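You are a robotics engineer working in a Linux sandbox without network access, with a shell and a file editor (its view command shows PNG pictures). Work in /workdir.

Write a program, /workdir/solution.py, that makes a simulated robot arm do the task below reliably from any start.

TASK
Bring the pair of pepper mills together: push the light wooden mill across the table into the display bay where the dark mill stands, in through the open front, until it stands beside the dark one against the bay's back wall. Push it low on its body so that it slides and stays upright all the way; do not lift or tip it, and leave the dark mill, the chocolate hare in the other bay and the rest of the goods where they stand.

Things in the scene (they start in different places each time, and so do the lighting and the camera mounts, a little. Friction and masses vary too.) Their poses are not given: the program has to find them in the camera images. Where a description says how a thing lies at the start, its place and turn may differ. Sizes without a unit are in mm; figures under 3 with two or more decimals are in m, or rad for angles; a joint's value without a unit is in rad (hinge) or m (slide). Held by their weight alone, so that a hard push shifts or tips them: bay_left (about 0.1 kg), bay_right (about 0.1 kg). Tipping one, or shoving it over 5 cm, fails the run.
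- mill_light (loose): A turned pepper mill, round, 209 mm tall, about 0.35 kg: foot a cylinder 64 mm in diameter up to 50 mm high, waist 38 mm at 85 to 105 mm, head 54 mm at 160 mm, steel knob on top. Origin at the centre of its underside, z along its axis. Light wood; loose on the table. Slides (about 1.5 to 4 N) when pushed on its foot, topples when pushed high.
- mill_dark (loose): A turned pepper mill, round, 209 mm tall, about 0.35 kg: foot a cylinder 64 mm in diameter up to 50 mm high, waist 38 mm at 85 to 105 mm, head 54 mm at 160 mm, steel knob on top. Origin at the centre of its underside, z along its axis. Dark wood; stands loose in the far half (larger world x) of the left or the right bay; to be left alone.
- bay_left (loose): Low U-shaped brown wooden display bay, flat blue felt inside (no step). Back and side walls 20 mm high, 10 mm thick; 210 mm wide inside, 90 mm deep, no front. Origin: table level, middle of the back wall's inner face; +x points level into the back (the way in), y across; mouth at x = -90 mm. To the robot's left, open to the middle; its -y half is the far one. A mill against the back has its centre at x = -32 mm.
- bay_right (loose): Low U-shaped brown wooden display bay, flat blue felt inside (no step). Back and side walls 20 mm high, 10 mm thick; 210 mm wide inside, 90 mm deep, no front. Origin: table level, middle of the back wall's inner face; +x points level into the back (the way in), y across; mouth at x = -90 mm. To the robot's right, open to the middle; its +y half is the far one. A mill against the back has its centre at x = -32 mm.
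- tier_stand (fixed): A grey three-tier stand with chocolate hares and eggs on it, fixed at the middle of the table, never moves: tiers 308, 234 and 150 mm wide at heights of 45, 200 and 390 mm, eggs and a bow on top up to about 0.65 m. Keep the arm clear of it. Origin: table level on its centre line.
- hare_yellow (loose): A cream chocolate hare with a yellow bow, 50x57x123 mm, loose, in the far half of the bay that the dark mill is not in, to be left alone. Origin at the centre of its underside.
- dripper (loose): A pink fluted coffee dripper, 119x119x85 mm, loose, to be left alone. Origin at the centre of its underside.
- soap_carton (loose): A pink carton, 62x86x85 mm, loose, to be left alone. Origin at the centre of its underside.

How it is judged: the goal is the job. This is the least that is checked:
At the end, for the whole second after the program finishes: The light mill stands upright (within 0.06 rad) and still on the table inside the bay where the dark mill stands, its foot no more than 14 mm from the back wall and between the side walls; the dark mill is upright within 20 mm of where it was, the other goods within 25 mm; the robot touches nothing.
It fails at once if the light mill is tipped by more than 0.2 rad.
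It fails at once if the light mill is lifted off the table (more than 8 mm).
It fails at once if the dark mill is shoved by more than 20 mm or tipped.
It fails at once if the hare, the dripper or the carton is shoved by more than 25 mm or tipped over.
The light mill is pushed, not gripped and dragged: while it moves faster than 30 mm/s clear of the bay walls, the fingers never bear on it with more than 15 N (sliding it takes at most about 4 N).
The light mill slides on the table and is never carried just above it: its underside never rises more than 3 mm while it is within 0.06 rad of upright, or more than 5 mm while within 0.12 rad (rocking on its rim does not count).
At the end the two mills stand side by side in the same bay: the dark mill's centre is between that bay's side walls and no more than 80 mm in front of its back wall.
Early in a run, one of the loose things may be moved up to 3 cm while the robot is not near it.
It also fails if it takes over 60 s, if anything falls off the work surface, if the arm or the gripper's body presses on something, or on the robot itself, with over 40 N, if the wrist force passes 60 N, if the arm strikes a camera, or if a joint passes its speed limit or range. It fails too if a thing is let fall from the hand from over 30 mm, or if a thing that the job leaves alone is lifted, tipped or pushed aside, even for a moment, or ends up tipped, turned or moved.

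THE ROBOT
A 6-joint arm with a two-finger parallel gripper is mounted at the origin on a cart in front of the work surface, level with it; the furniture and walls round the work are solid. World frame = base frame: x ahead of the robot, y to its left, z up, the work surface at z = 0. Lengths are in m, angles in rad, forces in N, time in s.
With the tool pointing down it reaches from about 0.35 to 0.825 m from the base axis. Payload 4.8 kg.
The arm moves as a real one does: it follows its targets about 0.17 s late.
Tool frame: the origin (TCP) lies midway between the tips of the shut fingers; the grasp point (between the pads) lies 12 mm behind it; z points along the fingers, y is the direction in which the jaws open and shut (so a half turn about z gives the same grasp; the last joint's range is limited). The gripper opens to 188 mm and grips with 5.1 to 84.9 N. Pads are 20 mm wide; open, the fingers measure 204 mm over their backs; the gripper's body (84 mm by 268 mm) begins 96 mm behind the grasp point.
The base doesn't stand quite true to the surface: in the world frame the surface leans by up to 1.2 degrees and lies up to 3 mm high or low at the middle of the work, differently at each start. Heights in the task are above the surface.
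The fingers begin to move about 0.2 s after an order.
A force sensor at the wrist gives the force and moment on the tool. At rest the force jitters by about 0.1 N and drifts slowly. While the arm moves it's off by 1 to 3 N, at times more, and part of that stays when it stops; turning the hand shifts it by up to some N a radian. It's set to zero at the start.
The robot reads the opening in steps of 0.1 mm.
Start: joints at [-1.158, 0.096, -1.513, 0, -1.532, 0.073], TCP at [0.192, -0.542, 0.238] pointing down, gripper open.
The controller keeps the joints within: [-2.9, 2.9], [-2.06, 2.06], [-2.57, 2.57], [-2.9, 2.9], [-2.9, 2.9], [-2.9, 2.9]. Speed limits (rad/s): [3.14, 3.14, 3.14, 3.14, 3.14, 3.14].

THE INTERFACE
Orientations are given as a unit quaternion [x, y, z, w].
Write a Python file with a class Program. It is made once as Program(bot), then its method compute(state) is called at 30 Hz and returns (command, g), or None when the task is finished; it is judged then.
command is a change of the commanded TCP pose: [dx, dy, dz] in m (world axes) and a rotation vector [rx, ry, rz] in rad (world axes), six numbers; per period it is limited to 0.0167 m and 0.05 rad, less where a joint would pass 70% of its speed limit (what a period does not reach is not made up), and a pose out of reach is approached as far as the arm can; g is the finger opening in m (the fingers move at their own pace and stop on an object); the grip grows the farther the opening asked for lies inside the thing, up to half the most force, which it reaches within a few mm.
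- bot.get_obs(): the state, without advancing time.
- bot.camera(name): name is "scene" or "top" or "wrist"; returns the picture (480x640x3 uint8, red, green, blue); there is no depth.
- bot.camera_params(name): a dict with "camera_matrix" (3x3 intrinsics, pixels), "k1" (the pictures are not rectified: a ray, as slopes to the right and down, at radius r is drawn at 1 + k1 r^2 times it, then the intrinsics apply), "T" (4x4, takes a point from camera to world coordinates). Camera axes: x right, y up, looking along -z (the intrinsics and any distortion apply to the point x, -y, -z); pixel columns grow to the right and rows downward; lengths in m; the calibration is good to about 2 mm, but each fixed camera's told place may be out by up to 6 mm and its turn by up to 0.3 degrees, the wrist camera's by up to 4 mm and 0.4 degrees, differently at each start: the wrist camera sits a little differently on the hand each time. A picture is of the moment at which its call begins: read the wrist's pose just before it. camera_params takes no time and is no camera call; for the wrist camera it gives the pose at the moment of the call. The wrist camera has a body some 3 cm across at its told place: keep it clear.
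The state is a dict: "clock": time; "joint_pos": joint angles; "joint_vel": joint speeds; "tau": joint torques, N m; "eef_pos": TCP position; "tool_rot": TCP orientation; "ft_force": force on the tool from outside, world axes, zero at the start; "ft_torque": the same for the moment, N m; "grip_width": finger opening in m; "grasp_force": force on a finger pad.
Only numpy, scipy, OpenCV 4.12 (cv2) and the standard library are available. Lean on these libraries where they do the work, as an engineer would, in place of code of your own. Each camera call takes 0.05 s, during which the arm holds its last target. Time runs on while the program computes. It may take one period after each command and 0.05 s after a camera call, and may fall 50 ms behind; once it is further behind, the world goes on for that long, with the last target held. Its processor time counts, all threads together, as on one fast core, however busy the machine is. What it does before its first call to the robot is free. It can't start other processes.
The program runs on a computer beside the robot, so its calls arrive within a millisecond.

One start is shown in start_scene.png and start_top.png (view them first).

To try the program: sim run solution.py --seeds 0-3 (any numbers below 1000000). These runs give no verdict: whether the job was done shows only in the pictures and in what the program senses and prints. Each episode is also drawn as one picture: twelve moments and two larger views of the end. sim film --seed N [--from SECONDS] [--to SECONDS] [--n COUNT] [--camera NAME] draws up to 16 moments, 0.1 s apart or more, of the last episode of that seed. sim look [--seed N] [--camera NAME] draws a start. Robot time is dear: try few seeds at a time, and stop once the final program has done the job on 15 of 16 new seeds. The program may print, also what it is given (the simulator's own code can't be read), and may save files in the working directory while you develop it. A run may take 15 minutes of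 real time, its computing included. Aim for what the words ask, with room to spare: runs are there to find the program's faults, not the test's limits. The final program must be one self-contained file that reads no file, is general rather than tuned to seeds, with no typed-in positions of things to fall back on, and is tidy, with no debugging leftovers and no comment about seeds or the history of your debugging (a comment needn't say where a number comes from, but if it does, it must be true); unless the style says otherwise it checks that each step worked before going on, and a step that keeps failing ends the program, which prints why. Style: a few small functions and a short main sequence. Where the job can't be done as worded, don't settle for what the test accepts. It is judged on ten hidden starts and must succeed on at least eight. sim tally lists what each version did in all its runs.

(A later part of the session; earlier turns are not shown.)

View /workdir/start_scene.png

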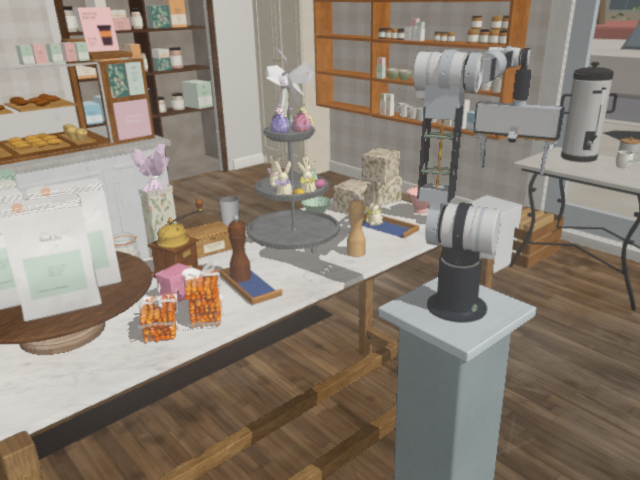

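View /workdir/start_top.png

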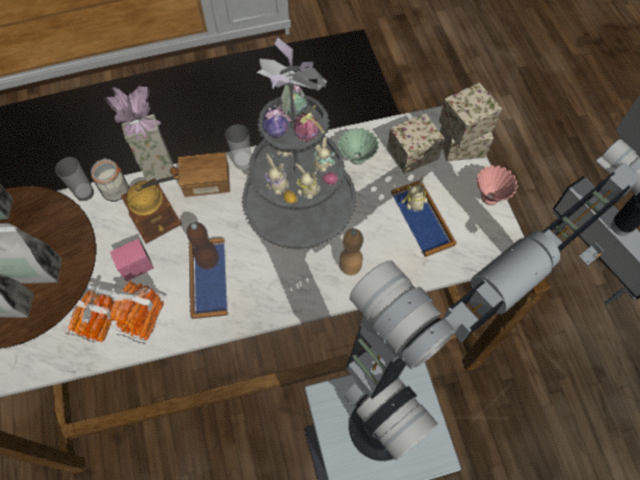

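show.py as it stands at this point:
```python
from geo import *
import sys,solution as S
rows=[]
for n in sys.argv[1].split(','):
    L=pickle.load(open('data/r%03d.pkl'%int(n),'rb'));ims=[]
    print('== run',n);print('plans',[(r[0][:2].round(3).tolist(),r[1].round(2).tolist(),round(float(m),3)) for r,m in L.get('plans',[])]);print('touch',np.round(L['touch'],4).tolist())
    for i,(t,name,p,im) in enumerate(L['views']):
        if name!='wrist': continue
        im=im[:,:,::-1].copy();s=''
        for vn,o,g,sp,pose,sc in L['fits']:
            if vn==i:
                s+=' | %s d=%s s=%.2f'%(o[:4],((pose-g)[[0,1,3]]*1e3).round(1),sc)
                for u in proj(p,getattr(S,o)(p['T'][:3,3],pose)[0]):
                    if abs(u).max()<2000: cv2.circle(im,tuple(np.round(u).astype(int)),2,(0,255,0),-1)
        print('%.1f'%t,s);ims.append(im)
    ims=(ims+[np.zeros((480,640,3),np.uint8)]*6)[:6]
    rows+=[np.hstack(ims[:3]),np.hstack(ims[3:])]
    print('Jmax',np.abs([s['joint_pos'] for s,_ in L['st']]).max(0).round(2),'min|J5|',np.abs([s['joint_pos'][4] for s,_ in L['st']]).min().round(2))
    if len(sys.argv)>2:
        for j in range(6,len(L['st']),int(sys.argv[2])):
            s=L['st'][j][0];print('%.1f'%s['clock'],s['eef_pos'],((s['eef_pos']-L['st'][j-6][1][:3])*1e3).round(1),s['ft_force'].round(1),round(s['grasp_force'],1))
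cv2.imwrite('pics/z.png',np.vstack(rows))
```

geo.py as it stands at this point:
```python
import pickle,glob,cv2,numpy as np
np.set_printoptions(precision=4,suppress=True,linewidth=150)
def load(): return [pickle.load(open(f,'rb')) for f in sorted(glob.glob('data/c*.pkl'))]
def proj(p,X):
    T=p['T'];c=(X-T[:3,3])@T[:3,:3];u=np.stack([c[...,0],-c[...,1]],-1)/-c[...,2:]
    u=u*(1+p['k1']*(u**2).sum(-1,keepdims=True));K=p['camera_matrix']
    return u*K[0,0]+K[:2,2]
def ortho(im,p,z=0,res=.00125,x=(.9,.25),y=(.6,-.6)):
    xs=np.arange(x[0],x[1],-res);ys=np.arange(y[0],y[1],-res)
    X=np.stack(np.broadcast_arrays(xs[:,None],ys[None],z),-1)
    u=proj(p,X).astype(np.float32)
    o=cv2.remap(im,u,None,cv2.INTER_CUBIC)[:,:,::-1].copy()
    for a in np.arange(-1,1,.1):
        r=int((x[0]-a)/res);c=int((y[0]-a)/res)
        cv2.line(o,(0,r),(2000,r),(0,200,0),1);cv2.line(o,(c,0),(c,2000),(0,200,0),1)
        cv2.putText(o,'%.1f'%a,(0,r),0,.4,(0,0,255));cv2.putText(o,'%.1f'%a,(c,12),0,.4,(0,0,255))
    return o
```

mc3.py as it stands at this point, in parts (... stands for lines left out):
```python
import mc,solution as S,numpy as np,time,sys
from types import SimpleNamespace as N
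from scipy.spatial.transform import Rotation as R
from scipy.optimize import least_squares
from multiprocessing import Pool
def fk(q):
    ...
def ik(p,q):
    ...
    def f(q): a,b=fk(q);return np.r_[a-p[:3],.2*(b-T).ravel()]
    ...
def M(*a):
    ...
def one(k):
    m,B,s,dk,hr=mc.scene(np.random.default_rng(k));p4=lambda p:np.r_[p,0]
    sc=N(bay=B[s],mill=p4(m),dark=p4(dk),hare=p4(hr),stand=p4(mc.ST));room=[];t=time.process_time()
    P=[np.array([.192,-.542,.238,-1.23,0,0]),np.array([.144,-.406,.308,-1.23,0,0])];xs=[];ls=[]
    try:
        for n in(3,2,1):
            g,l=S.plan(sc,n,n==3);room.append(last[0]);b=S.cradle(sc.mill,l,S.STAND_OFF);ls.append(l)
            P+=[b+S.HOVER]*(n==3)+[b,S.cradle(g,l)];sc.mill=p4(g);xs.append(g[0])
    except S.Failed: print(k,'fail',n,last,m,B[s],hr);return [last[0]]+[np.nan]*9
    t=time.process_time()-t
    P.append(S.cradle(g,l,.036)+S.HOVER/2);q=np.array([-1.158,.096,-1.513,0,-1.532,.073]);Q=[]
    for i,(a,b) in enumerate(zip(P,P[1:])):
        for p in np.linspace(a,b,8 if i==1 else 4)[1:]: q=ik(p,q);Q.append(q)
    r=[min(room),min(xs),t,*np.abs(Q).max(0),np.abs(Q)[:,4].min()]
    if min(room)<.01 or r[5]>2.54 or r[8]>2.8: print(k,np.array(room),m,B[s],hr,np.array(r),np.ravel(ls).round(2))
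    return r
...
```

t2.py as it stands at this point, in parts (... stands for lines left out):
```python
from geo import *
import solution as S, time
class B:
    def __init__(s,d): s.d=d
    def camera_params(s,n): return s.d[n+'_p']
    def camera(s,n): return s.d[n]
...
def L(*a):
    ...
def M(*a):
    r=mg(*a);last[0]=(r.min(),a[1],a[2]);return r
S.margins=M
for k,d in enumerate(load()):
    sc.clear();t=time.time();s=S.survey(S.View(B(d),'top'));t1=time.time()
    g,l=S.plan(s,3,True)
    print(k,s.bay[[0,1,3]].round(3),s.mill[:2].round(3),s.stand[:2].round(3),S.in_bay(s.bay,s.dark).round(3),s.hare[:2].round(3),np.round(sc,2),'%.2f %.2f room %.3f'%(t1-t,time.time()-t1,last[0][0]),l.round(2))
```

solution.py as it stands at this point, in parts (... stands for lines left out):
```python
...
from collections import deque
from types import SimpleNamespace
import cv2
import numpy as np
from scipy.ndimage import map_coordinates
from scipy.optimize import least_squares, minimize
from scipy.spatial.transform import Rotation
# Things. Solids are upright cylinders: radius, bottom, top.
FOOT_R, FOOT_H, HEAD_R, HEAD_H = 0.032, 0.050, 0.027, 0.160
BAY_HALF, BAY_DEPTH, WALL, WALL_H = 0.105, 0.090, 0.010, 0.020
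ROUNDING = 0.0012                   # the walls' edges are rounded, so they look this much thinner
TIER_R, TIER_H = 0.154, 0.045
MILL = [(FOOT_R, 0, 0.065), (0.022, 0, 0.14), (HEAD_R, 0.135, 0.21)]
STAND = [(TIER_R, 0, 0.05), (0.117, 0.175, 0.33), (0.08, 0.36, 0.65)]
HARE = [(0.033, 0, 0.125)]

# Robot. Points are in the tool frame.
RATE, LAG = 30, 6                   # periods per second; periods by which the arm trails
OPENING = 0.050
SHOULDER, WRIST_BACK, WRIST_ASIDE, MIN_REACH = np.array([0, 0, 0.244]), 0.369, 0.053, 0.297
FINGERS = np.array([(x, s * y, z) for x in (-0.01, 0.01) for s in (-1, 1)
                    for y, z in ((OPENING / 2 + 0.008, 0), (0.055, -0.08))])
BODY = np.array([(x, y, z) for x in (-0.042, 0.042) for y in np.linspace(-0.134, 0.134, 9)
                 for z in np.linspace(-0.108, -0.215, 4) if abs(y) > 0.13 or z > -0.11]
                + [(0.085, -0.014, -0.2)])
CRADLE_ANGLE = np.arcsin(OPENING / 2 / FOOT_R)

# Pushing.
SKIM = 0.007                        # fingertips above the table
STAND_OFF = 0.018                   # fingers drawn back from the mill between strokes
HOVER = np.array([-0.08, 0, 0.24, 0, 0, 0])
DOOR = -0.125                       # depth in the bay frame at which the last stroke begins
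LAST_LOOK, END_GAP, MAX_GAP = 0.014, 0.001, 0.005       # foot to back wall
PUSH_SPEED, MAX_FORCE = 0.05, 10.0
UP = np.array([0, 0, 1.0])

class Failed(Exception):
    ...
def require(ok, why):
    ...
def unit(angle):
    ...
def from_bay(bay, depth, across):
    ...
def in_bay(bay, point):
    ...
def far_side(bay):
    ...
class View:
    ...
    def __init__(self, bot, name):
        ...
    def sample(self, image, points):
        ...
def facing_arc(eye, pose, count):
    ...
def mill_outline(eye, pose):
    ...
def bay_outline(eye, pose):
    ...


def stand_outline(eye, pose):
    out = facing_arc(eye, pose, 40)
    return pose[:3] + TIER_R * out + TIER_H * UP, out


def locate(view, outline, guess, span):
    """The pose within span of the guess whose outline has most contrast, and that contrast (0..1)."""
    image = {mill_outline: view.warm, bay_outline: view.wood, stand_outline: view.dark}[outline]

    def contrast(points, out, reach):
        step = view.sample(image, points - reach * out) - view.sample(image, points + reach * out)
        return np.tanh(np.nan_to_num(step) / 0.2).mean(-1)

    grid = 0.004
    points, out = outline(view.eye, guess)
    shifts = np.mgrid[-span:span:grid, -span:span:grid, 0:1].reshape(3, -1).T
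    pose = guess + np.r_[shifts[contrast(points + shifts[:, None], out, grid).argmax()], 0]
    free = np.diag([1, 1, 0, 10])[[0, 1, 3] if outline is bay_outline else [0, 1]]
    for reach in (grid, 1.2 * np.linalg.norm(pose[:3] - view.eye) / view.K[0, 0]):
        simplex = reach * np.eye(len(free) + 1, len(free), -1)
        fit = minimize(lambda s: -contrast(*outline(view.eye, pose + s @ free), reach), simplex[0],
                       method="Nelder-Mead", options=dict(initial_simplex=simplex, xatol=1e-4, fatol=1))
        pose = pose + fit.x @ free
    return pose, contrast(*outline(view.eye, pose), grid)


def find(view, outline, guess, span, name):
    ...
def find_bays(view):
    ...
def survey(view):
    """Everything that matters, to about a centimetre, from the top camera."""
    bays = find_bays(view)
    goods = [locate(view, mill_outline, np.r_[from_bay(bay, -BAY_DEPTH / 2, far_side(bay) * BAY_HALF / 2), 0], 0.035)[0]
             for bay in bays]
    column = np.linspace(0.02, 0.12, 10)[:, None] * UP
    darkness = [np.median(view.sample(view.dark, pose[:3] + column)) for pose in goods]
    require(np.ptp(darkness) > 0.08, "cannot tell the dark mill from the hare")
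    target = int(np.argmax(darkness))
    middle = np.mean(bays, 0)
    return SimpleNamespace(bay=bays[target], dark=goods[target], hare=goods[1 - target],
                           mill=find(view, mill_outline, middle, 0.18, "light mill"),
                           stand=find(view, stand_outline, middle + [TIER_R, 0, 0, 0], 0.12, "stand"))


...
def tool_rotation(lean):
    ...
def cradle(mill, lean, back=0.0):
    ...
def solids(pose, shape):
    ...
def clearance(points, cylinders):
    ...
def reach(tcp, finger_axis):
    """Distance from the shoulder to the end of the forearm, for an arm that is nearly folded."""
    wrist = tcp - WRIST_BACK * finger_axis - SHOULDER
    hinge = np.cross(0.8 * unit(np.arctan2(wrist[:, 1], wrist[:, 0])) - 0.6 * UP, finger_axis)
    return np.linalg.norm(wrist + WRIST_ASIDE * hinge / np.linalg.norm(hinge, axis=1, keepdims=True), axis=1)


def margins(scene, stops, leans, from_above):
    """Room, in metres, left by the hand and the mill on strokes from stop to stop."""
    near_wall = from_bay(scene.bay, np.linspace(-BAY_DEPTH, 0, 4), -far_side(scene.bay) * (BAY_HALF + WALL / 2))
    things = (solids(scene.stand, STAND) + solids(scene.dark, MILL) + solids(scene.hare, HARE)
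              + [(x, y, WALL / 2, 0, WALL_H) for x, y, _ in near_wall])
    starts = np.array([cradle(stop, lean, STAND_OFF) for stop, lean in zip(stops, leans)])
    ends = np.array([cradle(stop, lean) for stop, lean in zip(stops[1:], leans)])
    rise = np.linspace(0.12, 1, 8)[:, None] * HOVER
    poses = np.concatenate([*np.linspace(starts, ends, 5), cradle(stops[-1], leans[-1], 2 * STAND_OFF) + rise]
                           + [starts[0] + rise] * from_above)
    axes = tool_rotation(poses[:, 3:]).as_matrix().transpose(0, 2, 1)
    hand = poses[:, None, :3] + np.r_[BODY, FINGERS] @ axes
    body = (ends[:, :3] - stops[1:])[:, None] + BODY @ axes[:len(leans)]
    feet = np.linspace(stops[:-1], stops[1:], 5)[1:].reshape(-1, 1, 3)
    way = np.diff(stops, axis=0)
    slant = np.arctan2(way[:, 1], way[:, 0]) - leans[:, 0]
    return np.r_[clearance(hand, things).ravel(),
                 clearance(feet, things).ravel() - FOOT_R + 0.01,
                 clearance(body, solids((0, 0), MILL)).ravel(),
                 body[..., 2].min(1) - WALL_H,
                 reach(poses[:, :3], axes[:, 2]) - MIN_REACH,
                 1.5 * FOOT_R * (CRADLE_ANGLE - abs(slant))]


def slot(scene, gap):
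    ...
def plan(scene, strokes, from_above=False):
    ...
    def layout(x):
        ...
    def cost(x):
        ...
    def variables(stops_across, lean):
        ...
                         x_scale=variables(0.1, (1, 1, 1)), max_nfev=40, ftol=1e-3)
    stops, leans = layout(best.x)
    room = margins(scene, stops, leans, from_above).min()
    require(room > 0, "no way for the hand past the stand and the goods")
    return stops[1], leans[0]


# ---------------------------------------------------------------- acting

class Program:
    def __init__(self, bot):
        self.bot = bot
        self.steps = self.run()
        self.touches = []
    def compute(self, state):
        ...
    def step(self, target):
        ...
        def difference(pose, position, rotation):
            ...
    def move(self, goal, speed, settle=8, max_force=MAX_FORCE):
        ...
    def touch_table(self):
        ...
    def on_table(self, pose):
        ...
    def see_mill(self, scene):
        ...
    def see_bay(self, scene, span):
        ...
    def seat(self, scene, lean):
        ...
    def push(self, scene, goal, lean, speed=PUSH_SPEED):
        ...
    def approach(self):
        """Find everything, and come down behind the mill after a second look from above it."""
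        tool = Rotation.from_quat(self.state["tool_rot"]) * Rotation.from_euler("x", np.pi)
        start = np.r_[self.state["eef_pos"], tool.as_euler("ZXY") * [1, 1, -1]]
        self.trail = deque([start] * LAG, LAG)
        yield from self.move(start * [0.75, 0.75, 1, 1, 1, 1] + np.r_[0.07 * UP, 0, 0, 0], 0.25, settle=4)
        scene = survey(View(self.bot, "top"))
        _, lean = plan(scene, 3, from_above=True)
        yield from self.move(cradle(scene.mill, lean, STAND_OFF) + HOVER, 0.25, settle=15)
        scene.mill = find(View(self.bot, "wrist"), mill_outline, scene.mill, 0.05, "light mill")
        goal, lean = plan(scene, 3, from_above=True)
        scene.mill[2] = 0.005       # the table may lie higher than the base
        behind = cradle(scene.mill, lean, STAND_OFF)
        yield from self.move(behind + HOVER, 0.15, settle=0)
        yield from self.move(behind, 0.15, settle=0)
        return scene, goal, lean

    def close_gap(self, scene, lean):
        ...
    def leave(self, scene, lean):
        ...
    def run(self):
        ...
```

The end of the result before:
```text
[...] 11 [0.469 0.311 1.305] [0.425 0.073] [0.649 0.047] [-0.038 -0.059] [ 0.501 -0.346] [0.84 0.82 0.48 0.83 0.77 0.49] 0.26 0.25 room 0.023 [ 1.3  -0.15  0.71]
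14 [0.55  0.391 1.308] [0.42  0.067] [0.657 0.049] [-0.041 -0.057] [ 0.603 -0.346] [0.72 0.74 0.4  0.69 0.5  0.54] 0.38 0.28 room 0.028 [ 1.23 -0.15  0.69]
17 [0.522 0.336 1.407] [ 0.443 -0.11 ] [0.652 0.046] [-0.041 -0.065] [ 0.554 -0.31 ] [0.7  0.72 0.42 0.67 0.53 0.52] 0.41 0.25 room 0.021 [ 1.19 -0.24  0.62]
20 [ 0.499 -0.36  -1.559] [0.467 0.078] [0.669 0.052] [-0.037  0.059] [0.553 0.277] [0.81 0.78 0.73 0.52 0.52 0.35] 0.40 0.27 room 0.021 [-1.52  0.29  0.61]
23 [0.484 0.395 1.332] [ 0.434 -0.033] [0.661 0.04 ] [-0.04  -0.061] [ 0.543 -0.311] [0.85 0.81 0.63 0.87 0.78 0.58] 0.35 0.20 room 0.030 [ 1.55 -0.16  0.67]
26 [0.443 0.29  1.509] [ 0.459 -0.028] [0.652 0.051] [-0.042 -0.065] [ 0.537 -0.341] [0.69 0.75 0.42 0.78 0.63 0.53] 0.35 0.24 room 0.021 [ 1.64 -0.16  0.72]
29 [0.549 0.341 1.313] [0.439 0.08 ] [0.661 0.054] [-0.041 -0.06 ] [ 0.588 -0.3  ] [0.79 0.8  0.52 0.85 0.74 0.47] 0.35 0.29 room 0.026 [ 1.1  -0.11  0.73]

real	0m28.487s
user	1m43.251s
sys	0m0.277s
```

```bash
cd /workdir; python3 - <<'E'
s=open('solution.py').read()
def rep(a,b):
    global s
    assert s.count(a)==1,a
    s=s.replace(a,b)
rep("HARE = [(0.033, 0, 0.125)]","HARE = [(0.033, 0, 0.085), (0.024, 0, 0.125)]")
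rep("def locate(",'''def edge_outline(eye, pose):
    """The table's front edge, with the wooden floor showing before it."""
    return pose[:3] + np.linspace(-0.2, 0.2, 20)[:, None] * [0, 1, 0], np.tile([1.0, 0, 0], (20, 1))


def locate(''')
rep("    image = {mill_outline: view.warm, bay_outline: view.wood, stand_outline: view.dark}[outline]","    image = {bay_outline: view.wood, stand_outline: view.dark}.get(outline, view.warm)")
rep('''0.12, "stand"))''','''0.12, "stand"),
                           edge=find(view, edge_outline, middle - [TIER_R, 0, 0, 0], 0.12, "table's edge")[0])''')
rep('''                 clearance(body, solids((0, 0), MILL)).ravel(),
''','''                 stops[1:, 0] - FOOT_R - scene.edge - 0.01,
                 clearance(body, solids((0, 0), MILL)).ravel() + 0.005,
''')
a=s.index("def plan(");b=s.index("# ---------------------------------------------------------------- acting")
s=s[:a]+'''def plan(scene, strokes):
    """Lay out the remaining strokes with the most room; return the first one's goal and lean."""
    side, end = far_side(scene.bay), slot(scene, 0)
    depth, across = in_bay(scene.bay, scene.mill)
    door = max(DOOR, 0.65 * depth)
    # Start value, lowest and highest, for each stroke: yaw, roll and tilt towards the robot and
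    # back from the mill, then where it ends in the bay frame (the last one ends at the slot).
    leaning = [(0.2, -0.08, 0.7), (0.15, 0, 0.33), (0.6, 0.35, 0.75)]
    midway = [(0.5 * (depth + door), 0.85 * depth + 0.15 * door, 0.3 * depth + 0.7 * door), (across / 2, -0.3, 0.3)]
    at_door = [(door, door - 0.002, door + 0.002), (in_bay(scene.bay, end)[1], -0.2, 0.2)]
    first, low, high = np.transpose(leaning * strokes + (midway + at_door)[2 * (STROKES - strokes):])

    def layout(x):
        yaw, roll, tilt = x[:3 * strokes].reshape(-1, 3).T
        stops = np.vstack([scene.mill[:3], from_bay(scene.bay, *x[3 * strokes:].reshape(-1, 2).T), end])
        return stops * [1, 1, 0], np.c_[side * (yaw - np.pi / 2), side * roll, tilt]

    best = least_squares(lambda x: np.exp(-margins(scene, *layout(x)) / 0.012), first,
                         bounds=(low, high), x_scale=high - low, max_nfev=40, ftol=1e-3)
    stops, leans = layout(best.x)
    require(margins(scene, stops, leans).min() > 0, "no way for the hand past the stand and the goods")
    return stops[1], leans[0]


'''+s[b:]
rep("def margins(scene, stops, leans, from_above):","def margins(scene, stops, leans):")
rep("[starts[0] + rise] * from_above)","[starts[0] + rise] * (len(leans) == STROKES))")
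s=s.replace("plan(scene, 3, from_above=True)","plan(scene, STROKES)")
rep("# Pushing.\n","# Pushing.\nSTROKES = 3\n")
open('solution.py','w').write(s)
E
sed -i 's/S.plan(sc,n,n==3)/S.plan(sc,n)/; s/stand=p4(mc.ST))/stand=p4(mc.ST),edge=.315)/' mc3.py; sed -i 's/S.plan(s,3,True)/S.plan(s,3)/; s/s.hare\[:2\].round(3)/round(s.edge,3)/' t2.py
export OMP_NUM_THREADS=1; time python3 mc3.py; python3 t2.py | cut -c1-170
```

```text
31 [0.01  0.012 0.016] [ 0.483 -0.113  0.   ] [ 0.451 -0.302  0.    -1.574] [0.542 0.317 0.   ] [0.01  0.411 0.514 1.151 0.858 2.524 0.882 1.685 2.289 0.73 ] [-1.22  0.26  0.43 -1.36  0.19  0.65 -1.49  0.16  0.53]
92 [0.014 0.022 0.025] [ 0.462 -0.111  0.   ] [0.482 0.295 0.    1.54 ] [ 0.503 -0.226  0.   ] [0.014 0.437 0.462 1.151 0.774 2.554 0.88  1.685 2.219 0.675] [ 1.13 -0.32  0.45  1.22 -0.16  0.71  1.4  -0.31  0.59]
147 fail 3 [np.float64(-0.0011597198712459504)] [ 0.464 -0.088  0.   ] [0.489 0.3   0.    1.463] [ 0.503 -0.218  0.   ]
197 fail 3 [np.float64(-0.00555347917522462)] [0.443 0.091 0.   ] [ 0.539 -0.288  0.    -1.31 ] [0.494 0.235 0.   ]
1 [0.024 0.024 0.024] [0.444 0.135 0.   ] [ 0.505 -0.279  0.    -1.511] [0.542 0.341 0.   ] [0.024 0.394 0.559 1.151 0.95  2.483 0.84  1.787 2.801 0.785] [-1.61  0.26  0.58 -1.32  0.13  0.64 -1.37  0.17  0.6 ]
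86 [0.015 0.023 0.024] [ 0.463 -0.086  0.   ] [ 0.551 -0.295  0.    -1.413] [0.542 0.289 0.   ] [0.015 0.466 0.633 1.151 1.002 2.551 1.021 1.685 2.531 0.568] [-1.28  0.24  0.75 -1.12  0.14  0.48 -1.24  0.25  0.53]
166 fail 3 [np.float64(-0.007180246862906775)] [ 0.47  -0.088  0.   ] [0.47  0.408 0.    1.488] [ 0.542 -0.245  0.   ]
43 fail 3 [np.float64(-0.00565357582482583)] [ 0.482 -0.144  0.   ] [0.51  0.318 0.    1.511] [ 0.525 -0.288  0.   ]
72 [0.005 0.01  0.012] [ 0.501 -0.109  0.   ] [ 0.451 -0.32   0.    -1.567] [0.577 0.279 0.   ] [0.005 0.411 0.588 1.151 0.859 2.51  0.709 1.685 2.081 0.636] [-1.12  0.29  0.4  -1.34  0.27  0.46 -1.5   0.17  0.53]
112 fail 3 [np.float64(-0.003091425605950538)] [0.428 0.081 0.   ] [ 0.536 -0.316  0.    -1.388] [0.499 0.248 0.   ]
172 [0.029 0.032 0.031] [0.432 0.101 0.   ] [ 0.491 -0.362  0.    -1.345] [0.529 0.296 0.   ] [0.029 0.394 0.614 1.151 0.965 2.474 1.056 1.783 2.831 0.836] [-1.65  0.29  0.57 -1.45  0.12  0.63 -1.37  0.    0.75]
13 [0.009 0.02  0.02 ] [ 0.505 -0.074  0.   ] [ 0.553 -0.319  0.    -1.528] [0.57  0.245 0.   ] [0.009 0.504 1.002 1.151 0.907 2.543 0.948 1.685 1.933 0.487] [-0.87  0.02  0.68 -1.04  0.22  0.49 -1.28  0.33  0.51]
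59 [0.016 0.016 0.015] [0.439 0.097 0.   ] [ 0.552 -0.291  0.    -1.562] [0.51  0.252 0.   ] [0.015 0.456 0.897 1.151 0.983 2.541 0.894 1.721 2.311 0.576] [-0.95  0.12  0.43 -1.23  0.21  0.64 -1.31  0.3   0.51]
62 [0.018 0.023 0.023] [ 0.475 -0.058  0.   ] [ 0.536 -0.312  0.    -1.532] [0.604 0.309 0.   ] [0.018 0.475 0.615 1.151 0.941 2.541 0.987 1.685 2.214 0.557] [-1.05  0.04  0.73 -1.11  0.15  0.49 -1.35  0.32  0.51]
137 [0.015 0.021 0.024] [ 0.48  -0.061  0.   ] [ 0.508 -0.329  0.    -1.319] [0.565 0.297 0.   ] [0.015 0.461 0.537 1.151 0.936 2.543 0.983 1.685 2.196 0.693] [-1.03  0.05  0.73 -1.25  0.23  0.48 -1.23  0.07  0.61]
141 fail 3 [np.float64(-0.006551132713344024)] [0.484 0.147 0.   ] [ 0.477 -0.358  0.    -1.518] [0.554 0.312 0.   ]
142 [0.018 0.017 0.017] [ 0.422 -0.103  0.   ] [0.551 0.386 0.    1.554] [ 0.52  -0.261  0.   ] [0.017 0.445 0.574 1.151 0.776 2.543 0.735 1.71  2.313 0.373] [ 1.11 -0.2   0.61  1.03 -0.17  0.55  1.24 -0.33  0.6 ]
room minx t J1..6 minJ5
[[-0.007  0.391  0.266  1.151  0.597  2.432  0.709  1.685  1.889  0.373]
 [-0.003  0.394  0.321  1.151  0.629  2.441  0.755  1.685  1.971  0.403]
 [ 0.015  0.397  0.383  1.151  0.669  2.453  0.781  1.685  2.102  0.454]
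 [ 0.022  0.418  0.53   1.151  0.9    2.493  0.881  1.738  2.428  0.65 ]
 [ 0.028  0.456  0.694  1.151  1.007  2.528  1.021  1.845  2.607  0.854]
 [ 0.03   0.486  0.853  1.151  1.081  2.543  1.08   1.885  2.773  0.934]
 [ 0.031  0.504  1.002  1.151  1.15   2.554  1.2    1.909  2.831  0.978]]
0 [ 0.545 -0.364 -1.377] [0.433 0.011] [0.665 0.042] [-0.036  0.058] 0.318 [0.74 0.89 0.83 0.66 0.78 0.53 0.63] 0.51 0.39 room 0.027 [-1.33  0.16  0.69]
1 [0.544 0.339 1.574] [ 0.447 -0.007] [0.655 0.057] [-0.041 -0.068] 0.31 [0.84 0.83 0.49 0.85 0.76 0.47 0.6 ] 0.47 0.54 room 0.016 [ 1.54 -0.08  0.73]
2 [ 0.517 -0.298 -1.574] [ 0.469 -0.03 ] [0.669 0.051] [-0.041  0.064] 0.321 [0.9  0.82 0.63 0.87 0.8  0.48 0.77] 0.41 0.44 room 0.019 [-1.14  0.09  0.75]
3 [ 0.481 -0.409 -1.548] [0.436 0.057] [0.658 0.041] [-0.04   0.062] 0.312 [0.83 0.76 0.66 0.81 0.74 0.52 0.81] 0.50 0.43 room 0.021 [-1.17  0.15  0.57]
4 [0.54  0.319 1.314] [ 0.444 -0.088] [0.653 0.045] [-0.039 -0.061] 0.307 [0.82 0.81 0.45 0.82 0.79 0.63 0.62] 0.50 0.52 room 0.025 [ 1.63 -0.05  0.72]
5 [ 0.454 -0.327 -1.584] [0.432 0.061] [0.656 0.042] [-0.039  0.066] 0.313 [0.8  0.9  0.8  0.64 0.77 0.58 0.8 ] 0.51 0.29 room 0.026 [-1.45  0.16  0.68]
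6 [ 0.526 -0.296 -1.491] [0.425 0.1  ] [0.664 0.044] [-0.045  0.063] 0.317 [0.83 0.69 0.57 0.67 0.59 0.53 0.62] 0.42 0.31 room 0.025 [-1.51  0.16  0.65]
7 [0.495 0.365 1.365] [0.46 0.02] [0.663 0.045] [-0.04  -0.063] 0.318 [0.83 0.83 0.52 0.87 0.81 0.54 0.85] 0.43 0.35 room 0.021 [ 1.36 -0.17  0.7 ]
8 [ 0.554 -0.422 -1.479] [0.427 0.007] [0.66  0.043] [-0.04   0.059] 0.314 [0.79 0.9  0.87 0.67 0.84 0.61 0.6 ] 0.47 0.33 room 0.023 [-1.36  0.17  0.65]
9 [0.518 0.392 1.353] [0.45  0.032] [0.666 0.047] [-0.042 -0.063] 0.321 [0.85 0.84 0.5  0.86 0.78 0.51 0.83] 0.49 0.36 room 0.024 [ 1.29 -0.17  0.68]
10 [0.512 0.334 1.333] [ 0.433 -0.039] [0.659 0.047] [-0.041 -0.057] 0.317 [0.82 0.76 0.5  0.73 0.64 0.53 0.75] 0.52 0.49 room 0.029 [ 1.53 -0.14  0.68]
11 [0.469 0.311 1.305] [0.425 0.073] [0.649 0.047] [-0.038 -0.059] 0.302 [0.84 0.82 0.48 0.83 0.77 0.49 0.69] 0.43 0.34 room 0.023 [ 1.33 -0.16  0.69]
12 [0.469 0.317 1.559] [0.425 0.114] [0.658 0.056] [-0.041 -0.062] 0.31 [0.8  0.8  0.51 0.89 0.77 0.58 0.71] 0.39 0.29 room 0.027 [ 1.17 -0.07  0.7 ]
13 [0.521 0.331 1.346] [ 0.489 -0.074] [0.66  0.049] [-0.038 -0.061] 0.313 [0.81 0.79 0.58 0.77 0.72 0.58 0.71] 0.36 0.43 room 0.021 [ 1.65 -0.16  0.7 ]
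14 [0.55  0.391 1.308] [0.42  0.067] [0.657 0.049] [-0.041 -0.057] 0.313 [0.72 0.74 0.4  0.69 0.5  0.54 0.5 ] 0.47 0.57 room 0.028 [ 1.23 -0.16  0.66]
15 [0.548 0.323 1.456] [ 0.467 -0.03 ] [0.666 0.046] [-0.039 -0.06 ] 0.32 [0.73 0.74 0.48 0.67 0.64 0.45 0.5 ] 0.42 0.51 room 0.020 [ 1.53 -0.12  0.73]
16 [0.519 0.401 1.324] [0.434 0.07 ] [0.659 0.051] [-0.041 -0.065] 0.313 [0.8  0.81 0.41 0.85 0.72 0.56 0.76] 0.46 0.28 room 0.026 [ 1.25 -0.16  0.66]
17 [0.522 0.336 1.407] [ 0.443 -0.11 ] [0.652 0.046] [-0.041 -0.065] 0.308 [0.7  0.72 0.42 0.67 0.53 0.52 0.46] 0.40 0.24 room 0.026 [ 1.34 -0.29  0.56]
18 [0.542 0.396 1.408] [ 0.466 -0.067] [0.658 0.042] [-0.044 -0.06 ] 0.312 [0.85 0.85 0.49 0.9  0.76 0.59 0.75] 0.32 0.30 room 0.024 [ 1.63 -0.16  0.68]
19 [0.491 0.35  1.319] [0.436 0.074] [0.662 0.054] [-0.042 -0.058] 0.316 [0.84 0.73 0.51 0.69 0.59 0.52 0.54] 0.28 0.26 room 0.024 [ 1.32 -0.16  0.68]
20 [ 0.499 -0.36  -1.559] [0.467 0.078] [0.669 0.052] [-0.037  0.059] 0.323 [0.81 0.78 0.73 0.52 0.52 0.35 0.51] 0.33 0.27 room 0.021 [-1.51  0.33  0.57]
21 [ 0.529 -0.427 -1.301] [ 0.448 -0.001] [0.658 0.04 ] [-0.043  0.057] 0.311 [0.85 0.56 0.69 0.51 0.76 0.43 0.62] 0.44 0.36 room 0.020 [-1.29  0.16  0.75]
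22 [0.456 0.341 1.493] [ 0.455 -0.036] [0.66  0.043] [-0.043 -0.063] 0.314 [0.85 0.85 0.53 0.93 0.78 0.57 0.78] 0.47 0.37 room 0.022 [ 1.31 -0.28  0.57]
23 [0.484 0.395 1.332] [ 0.434 -0.033] [0.661 0.04 ] [-0.04  -0.061] 0.314 [0.85 0.81 0.63 0.87 0.78 0.58 0.8 ] 0.43 0.32 room 0.030 [ 1.51 -0.16  0.65]
24 [ 0.457 -0.304 -1.561] [ 0.465 -0.049] [0.652 0.054] [-0.035  0.058] 0.308 [0.88 0.79 0.66 0.81 0.47 0.55 0.69] 0.46 0.35 room 0.013 [-1.07  0.04  0.72]
25 [ 0.499 -0.409 -1.356] [0.429 0.007] [0.655 0.049] [-0.043  0.062] 0.308 [0.64 0.75 0.64 0.55 0.6  0.51 0.45] 0.26 0.18 room 0.025 [-1.36  0.17  0.71]
26 [0.443 0.29  1.509] [ 0.459 -0.028] [0.652 0.051] [-0.042 -0.065] 0.304 [0.69 0.75 0.42 0.78 0.63 0.53 0.75] 0.26 0.21 room 0.021 [ 1.58 -0.17  0.7 ]
27 [0.546 0.385 1.394] [ 0.444 -0.017] [0.664 0.045] [-0.042 -0.059] 0.318 [0.84 0.82 0.47 0.9  0.74 0.48 0.82] 0.25 0.22 room 0.026 [ 1.29 -0.16  0.67]
28 [0.53  0.328 1.387] [ 0.464 -0.127] [0.655 0.055] [-0.044 -0.064] 0.308 [0.8  0.82 0.43 0.86 0.72 0.59 0.65] 0.26 0.26 room 0.026 [ 1.65 -0.05  0.7 ]
29 [0.549 0.341 1.313] [0.439 0.08 ] [0.661 0.054] [-0.041 -0.06 ] 0.314 [0.79 0.8  0.52 0.85 0.74 0.47 0.77] 0.27 0.37 room 0.026 [ 1.13 -0.13  0.71]

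real	0m36.122s
user	2m11.742s
sys	0m0.394s
```

```bash
cd /workdir; python3 - <<'E'
s=open('solution.py').read()
def rep(a,b):
    global s
    assert s.count(a)==1,a
    s=s.replace(a,b)
rep('''    best = least_squares(lambda x: np.exp(-margins(scene, *layout(x)) / 0.012), first,
                         bounds=(low, high), x_scale=high - low, max_nfev=40, ftol=1e-3)
    stops, leans = layout(best.x)
''','''    fits = [least_squares(lambda x: np.exp(-margins(scene, *layout(x)) / 0.012), start,
                          bounds=(low, high), x_scale=high - low, max_nfev=40, ftol=1e-3)
            for start in (first, np.r_[STEEP_LEAN, first[3:]])]
    stops, leans = layout(min(fits, key=lambda fit: fit.cost).x)
''')
rep("UP = np","STEEP_LEAN = (0.35, 0.31, 0.42)     # second start for the planner, for passing over the hare\nUP = np")
open('solution.py','w').write(s)
E
export OMP_NUM_THREADS=1; time python3 mc3.py | cut -c1-200; cat solution.py wrap.txt > dev.py; sim run dev.py --seeds 13-13; sim run dev.py --seeds 20-20;  sim run dev.py --seeds 24-24; python3 show.py 1,2,3
```

View /workdir/pics/z.png

```text
31 [0.01  0.012 0.016] [ 0.483 -0.113  0.   ] [ 0.451 -0.302  0.    -1.574] [0.542 0.317 0.   ] [0.01  0.411 1.119 1.151 0.858 2.524 0.882 1.685 2.289 0.73 ] [-1.22  0.26  0.43 -1.36  0.19  0.65 -1.49
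92 [0.014 0.022 0.025] [ 0.462 -0.111  0.   ] [0.482 0.295 0.    1.54 ] [ 0.503 -0.226  0.   ] [0.014 0.438 0.974 1.151 0.774 2.554 0.876 1.685 2.219 0.671] [ 1.13 -0.32  0.45  1.21 -0.16  0.71  1.4  
103 [0.024 0.024 0.024] [ 0.461 -0.097  0.   ] [0.539 0.303 0.    1.381] [ 0.569 -0.332  0.   ] [0.024 0.418 1.246 1.151 0.725 2.54  0.895 1.874 2.506 0.442] [ 1.65 -0.11  0.67  1.01 -0.09  0.73  1.19
137 [0.015 0.021 0.024] [ 0.48  -0.061  0.   ] [ 0.508 -0.329  0.    -1.319] [0.565 0.297 0.   ] [0.015 0.461 0.606 1.151 0.936 2.543 0.983 1.685 2.196 0.693] [-1.03  0.05  0.73 -1.25  0.23  0.48 -1.2
142 [0.018 0.017 0.018] [ 0.422 -0.103  0.   ] [0.551 0.386 0.    1.554] [ 0.52  -0.261  0.   ] [0.017 0.445 0.928 1.151 0.776 2.543 0.735 1.71  2.313 0.373] [ 1.11 -0.2   0.61  1.03 -0.17  0.55  1.24
197 [0.007 0.024 0.026] [0.443 0.091 0.   ] [ 0.539 -0.288  0.    -1.31 ] [0.494 0.235 0.   ] [0.007 0.426 1.051 1.151 0.992 2.521 0.851 1.685 2.612 0.697] [-1.44  0.32  0.39 -1.25  0.15  0.57 -1.23  
62 [0.018 0.023 0.023] [ 0.475 -0.058  0.   ] [ 0.536 -0.312  0.    -1.532] [0.604 0.309 0.   ] [0.018 0.475 1.365 1.151 0.941 2.541 0.987 1.685 2.214 0.557] [-1.05  0.04  0.73 -1.11  0.15  0.49 -1.35
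112 [0.017 0.028 0.027] [0.428 0.081 0.   ] [ 0.536 -0.316  0.    -1.388] [0.499 0.248 0.   ] [0.017 0.4   0.745 1.151 0.993 2.498 0.894 1.733 2.824 0.675] [-1.65  0.33  0.47 -1.28  0.12  0.6  -1.3   
43 [0.008 0.024 0.024] [ 0.482 -0.144  0.   ] [0.51  0.318 0.    1.511] [ 0.525 -0.288  0.   ] [0.008 0.433 1.293 1.151 0.727 2.489 0.825 1.685 2.422 0.535] [ 1.38 -0.33  0.4   1.12 -0.16  0.68  1.33 
147 [0.015 0.021 0.027] [ 0.464 -0.088  0.   ] [0.489 0.3   0.    1.463] [ 0.503 -0.218  0.   ] [0.015 0.437 0.622 1.151 0.83  2.547 0.855 1.685 2.203 0.665] [ 1.09 -0.33  0.46  1.23 -0.17  0.69  1.35
13 [0.009 0.02  0.02 ] [ 0.505 -0.074  0.   ] [ 0.553 -0.319  0.    -1.528] [0.57  0.245 0.   ] [0.009 0.504 1.664 1.151 0.907 2.543 0.948 1.685 1.934 0.487] [-0.87  0.02  0.68 -1.04  0.22  0.49 -1.29
72 [0.005 0.009 0.012] [ 0.501 -0.109  0.   ] [ 0.451 -0.32   0.    -1.567] [0.577 0.279 0.   ] [0.005 0.411 1.196 1.151 0.859 2.511 0.718 1.685 2.088 0.635] [-1.12  0.29  0.4  -1.34  0.27  0.45 -1.5 
172 [0.029 0.032 0.032] [0.432 0.101 0.   ] [ 0.491 -0.362  0.    -1.345] [0.529 0.296 0.   ] [0.029 0.393 0.812 1.151 0.963 2.473 1.057 1.785 2.834 0.835] [-1.65  0.29  0.57 -1.45  0.12  0.63 -1.37  
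room minx t J1..6 minJ5
[[0.005 0.391 0.484 1.151 0.601 2.428 0.675 1.685 1.873 0.373]
 [0.01  0.394 0.522 1.151 0.629 2.442 0.734 1.685 1.977 0.399]
 [0.015 0.397 0.613 1.151 0.67  2.458 0.779 1.685 2.085 0.454]
 [0.023 0.418 0.888 1.151 0.9   2.494 0.878 1.734 2.421 0.655]
 [0.028 0.457 1.261 1.151 1.007 2.522 1.015 1.845 2.612 0.853]
 [0.03  0.478 1.487 1.151 1.078 2.543 1.079 1.888 2.789 0.933]
 [0.031 0.504 1.664 1.151 1.151 2.554 1.2   1.922 2.834 0.978]]
seed 13: ran (32.91 s, 1.18 s of it while the program computed)
  peaks (forces smoothed over 0.04 s; joint_speed as a share of its limit): {'wrist_N': 4.77, 'joint_speed': 0.4}
  printed:
    Stopped: cannot see the dark mill
    log 1
seed 13 drawn, picture: /workdir/pics/film_42_13.png
1 run
seed 20: ran (37.39 s, 1.19 s of it while the program computed)
  peaks (forces smoothed over 0.04 s; joint_speed as a share of its limit): {'wrist_N': 6.2, 'joint_speed': 0.55}
  printed:
    Done: the mill stands 1.1 mm from the back wall
    log 2
seed 20 drawn, picture: /workdir/pics/film_43_20.png
1 run
seed 24: ran (33.79 s, 1.29 s of it while the program computed)
  peaks (forces smoothed over 0.04 s; joint_speed as a share of its limit): {'wrist_N': 7.79, 'joint_speed': 0.5}
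  printed:
    Done: the mill stands 0.3 mm from the back wall
    log 3
seed 24 drawn, picture: /workdir/pics/film_44_24.png
1 run
== run 1
plans [([0.439, 0.044], [1.54, -0.13, 0.73], 0.02), ([0.435, 0.011], [1.64, -0.08, 0.71], 0.02), ([0.476, 0.204], [1.02, -0.16, 0.68], 0.02), ([0.478, 0.298], [1.3, -0.33, 0.59], 0.018)]
touch [[0.4264, -0.1096, -0.0], [0.3807, -0.0202, 0.0006], [0.4356, 0.1566, 0.0007]]
5.1  | mill d=[-11.6 -24.7   0. ] s=0.44
12.4  | mill d=[0.  3.9 0. ] s=0.67
14.6  | mill d=[ 5.1 -1.   0. ] s=0.72
19.6  | mill d=[ 6.1 -3.9  0. ] s=0.71
24.3  | mill d=[ 7.3 -3.3  0. ] s=0.61 | bay_ d=[-14.9   1.3  11.4] s=0.55 | mill d=[-42.5  -4.    0. ] s=0.24
29.2  | mill d=[ 6.  -2.8  0. ] s=0.67
31.6  | mill d=[ 2.6 -1.3  0. ] s=0.69 | bay_ d=[5.5 0.7 9.7] s=0.37 | mill d=[6.  3.4 0. ] s=0.12
Jmax [1.16 0.73 2.5  0.83 1.88 2.47] min|J5| 0.53
== run 2
plans [([0.427, -0.103], [-1.3, 0.16, 0.75], 0.02), ([0.455, -0.227], [-1.08, 0.02, 0.56], 0.022), ([0.469, -0.312], [-1.3, 0.12, 0.59], 0.032), ([0.48, -0.397], [-1.31, 0.0, 0.75], 0.033)]
touch [[0.389, 0.0157, -0.0009], [0.4127, -0.1821, 0.0015], [0.4243, -0.2713, 0.0034]]
4.9  | mill d=[ -4.4 -16.2   0. ] s=0.55
12.2  | mill d=[-0.2 -1.5  0. ] s=0.69
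17.2  | mill d=[-3.9  2.7  0. ] s=0.59
21.9  | mill d=[-0.8  1.1  0. ] s=0.70
24.4  | mill d=[-1.1  1.1  0. ] s=0.68 | bay_ d=[-2.7 10.  11.6] s=0.38 | mill d=[-0.5  9.   0. ] s=0.41
29.1  | mill d=[-2.4  0.4  0. ] s=0.72
31.3  | mill d=[-0.7  1.7  0. ] s=0.81 | bay_ d=[-0.9  0.4 -5.6] s=0.53 | mill d=[-2.4 -0.4  0. ] s=0.67
32.9  | mill d=[-2.4  1.2  0. ] s=0.76 | bay_ d=[ 1.4  0.4 -0.1] s=0.46 | mill d=[-1.7  3.5  0. ] s=0.67
36.0  | bay_ d=[-2.3  2.3  2.5] s=0.63 | mill d=[-1.6  2.6  0. ] s=0.80
Jmax [1.16 1.   2.51 1.12 1.75 2.28] min|J5| 0.69
== run 3
plans [([0.456, -0.119], [-1.09, 0.04, 0.74], 0.014), ([0.452, -0.151], [-1.26, 0.25, 0.41], 0.012), ([0.441, -0.207], [-1.27, 0.11, 0.54], 0.019), ([0.429, -0.291], [-1.48, 0.19, 0.54], 0.024)]
touch [[0.4189, -0.0431, -0.0023], [0.4061, -0.1074, -0.0033], [0.4071, -0.1539, -0.0042]]
4.5  | mill d=[ -0.5 -39.4   0. ] s=0.61
12.2  | mill d=[ 2.3 -4.   0. ] s=0.74
14.2  | mill d=[-1.9  1.6  0. ] s=0.63
19.1  | mill d=[2.6 0.5 0. ] s=0.78
21.0  | mill d=[2.1 1.8 0. ] s=0.77 | bay_ d=[ 13.  -19.7 -14. ] s=0.43 | mill d=[  8. -15.   0.] s=0.32
25.7  | mill d=[ 2.7 -1.8  0. ] s=0.77
27.9  | mill d=[ 3.2 -1.9  0. ] s=0.88 | bay_ d=[-2.2  4.2 11.8] s=0.44 | mill d=[-2.1  4.3  0. ] s=0.68
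29.3  | mill d=[ 3.8 -1.9  0. ] s=0.77 | bay_ d=[-4.2  0.6  9.5] s=0.46 | mill d=[-0.8  0.1  0. ] s=0.70
32.4  | bay_ d=[ 8.1 -2.1 -1. ] s=0.47 | mill d=[ 3.5 -2.5  0. ] s=0.87
Jmax [1.15 0.96 2.54 0.74 1.68 2.14] min|J5| 0.76

real	0m55.632s
user	3m23.960s
sys	0m0.535s
```

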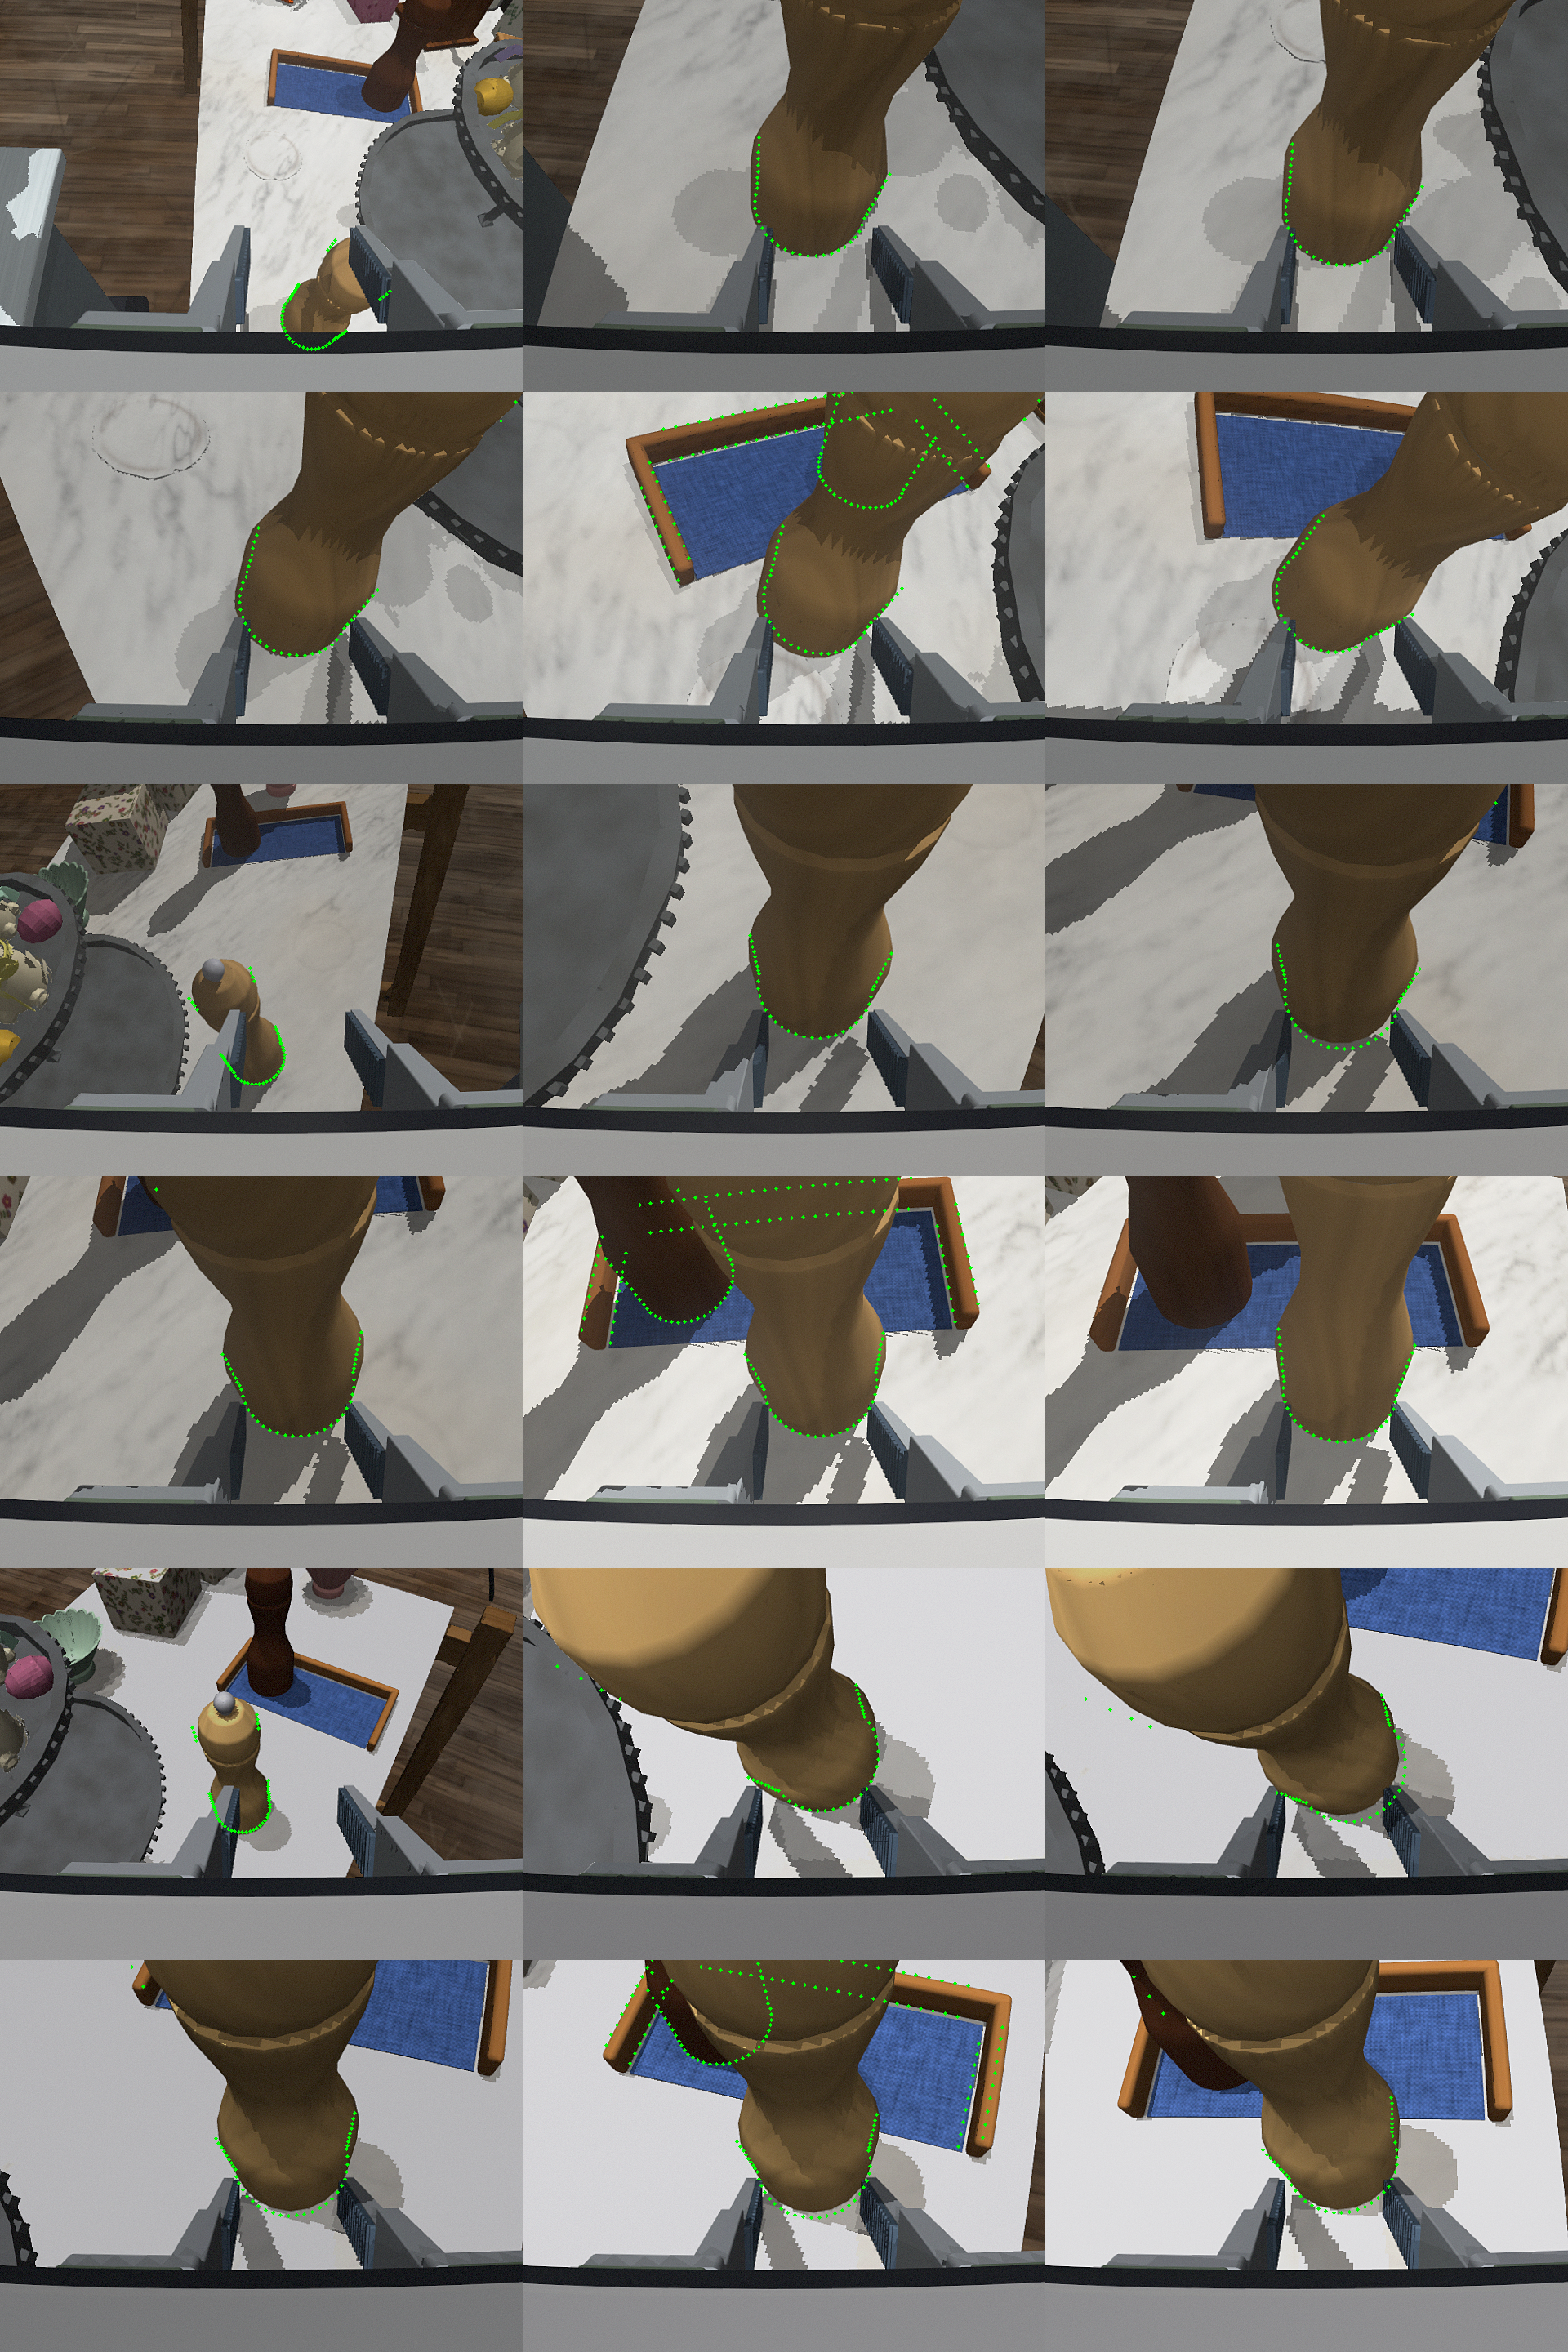

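```bash
cd /workdir; cat > t5.py <<'E'
from geo import *
import solution as S,sys
for n in map(int,sys.argv[1].split(',')):
    L=pickle.load(open('data/r%03d.pkl'%n,'rb'))
    class B:
        def __init__(s,v): s.v=v
        def camera_params(s,n): return s.v[2]
        def camera(s,n): return s.v[3]
    sc=S.survey(S.View(B(L['views'][0]),''));v=S.View(B(L['views'][1]),'')
    print(n,'t %.1f %.1f'%(L['views'][0][0],L['views'][1][0]),sc.mill[:2],sc.bay)
    for k,o in(('mill',S.mill_outline),('bay',S.bay_outline),('dark',S.mill_outline),('stand',S.stand_outline)):
        p,s=S.locate(v,o,getattr(sc,k),.05);print('   ',k,((p-getattr(sc,k))*1e3).round(1),round(s,2))
E
python3 t5.py 0,1,2,3; sim film --seed 24 --from 0 --to 6 --n 12 --camera top
```

```text
0 t 1.2 4.5 [0.4328 0.0107] [ 0.5448 -0.3638  0.     -1.3784]
    mill [ -5.7 -12.5   0.    0. ] 0.61
    bay [0.4 7.5 0.  6.3] 0.82
    dark [-0.7  7.3  0.   0. ] 0.67
    stand [-4.4 -4.2  0.   0. ] 0.51
1 t 1.2 5.1 [ 0.467 -0.03 ] [0.5477 0.3234 0.     1.4564]
    mill [-11.6 -24.7   0.    0. ] 0.44
    bay [-4.3  5.   0.   7.6] 0.7
    dark [-4.8  7.3  0.   0. ] 0.57
    stand [-21.2 -25.    0.    0. ] 0.24
2 t 1.2 4.9 [ 0.4479 -0.0007] [ 0.5284 -0.4273  0.     -1.3033]
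    mill [ -4.4 -16.2   0.    0. ] 0.55
    bay [1.  6.5 0.  1.9] 0.75
    dark [1.8 5.9 0.  0. ] 0.64
    stand [-1.7  0.1  0.   0. ] 0.24
3 t 1.2 4.5 [ 0.465  -0.0491] [ 0.4565 -0.3043  0.     -1.5729]
    mill [ -0.5 -39.4   0.    0. ] 0.61
    bay [ 14.  -11.9   0.    2.6] 0.82
    dark [ 10.  -10.7   0.    0. ] 0.83
    stand [ 17.5 -24.6   0.    0. ] 0.38
picture: /workdir/pics/part_0_24.png
```

View /workdir/pics/part_0_24.png

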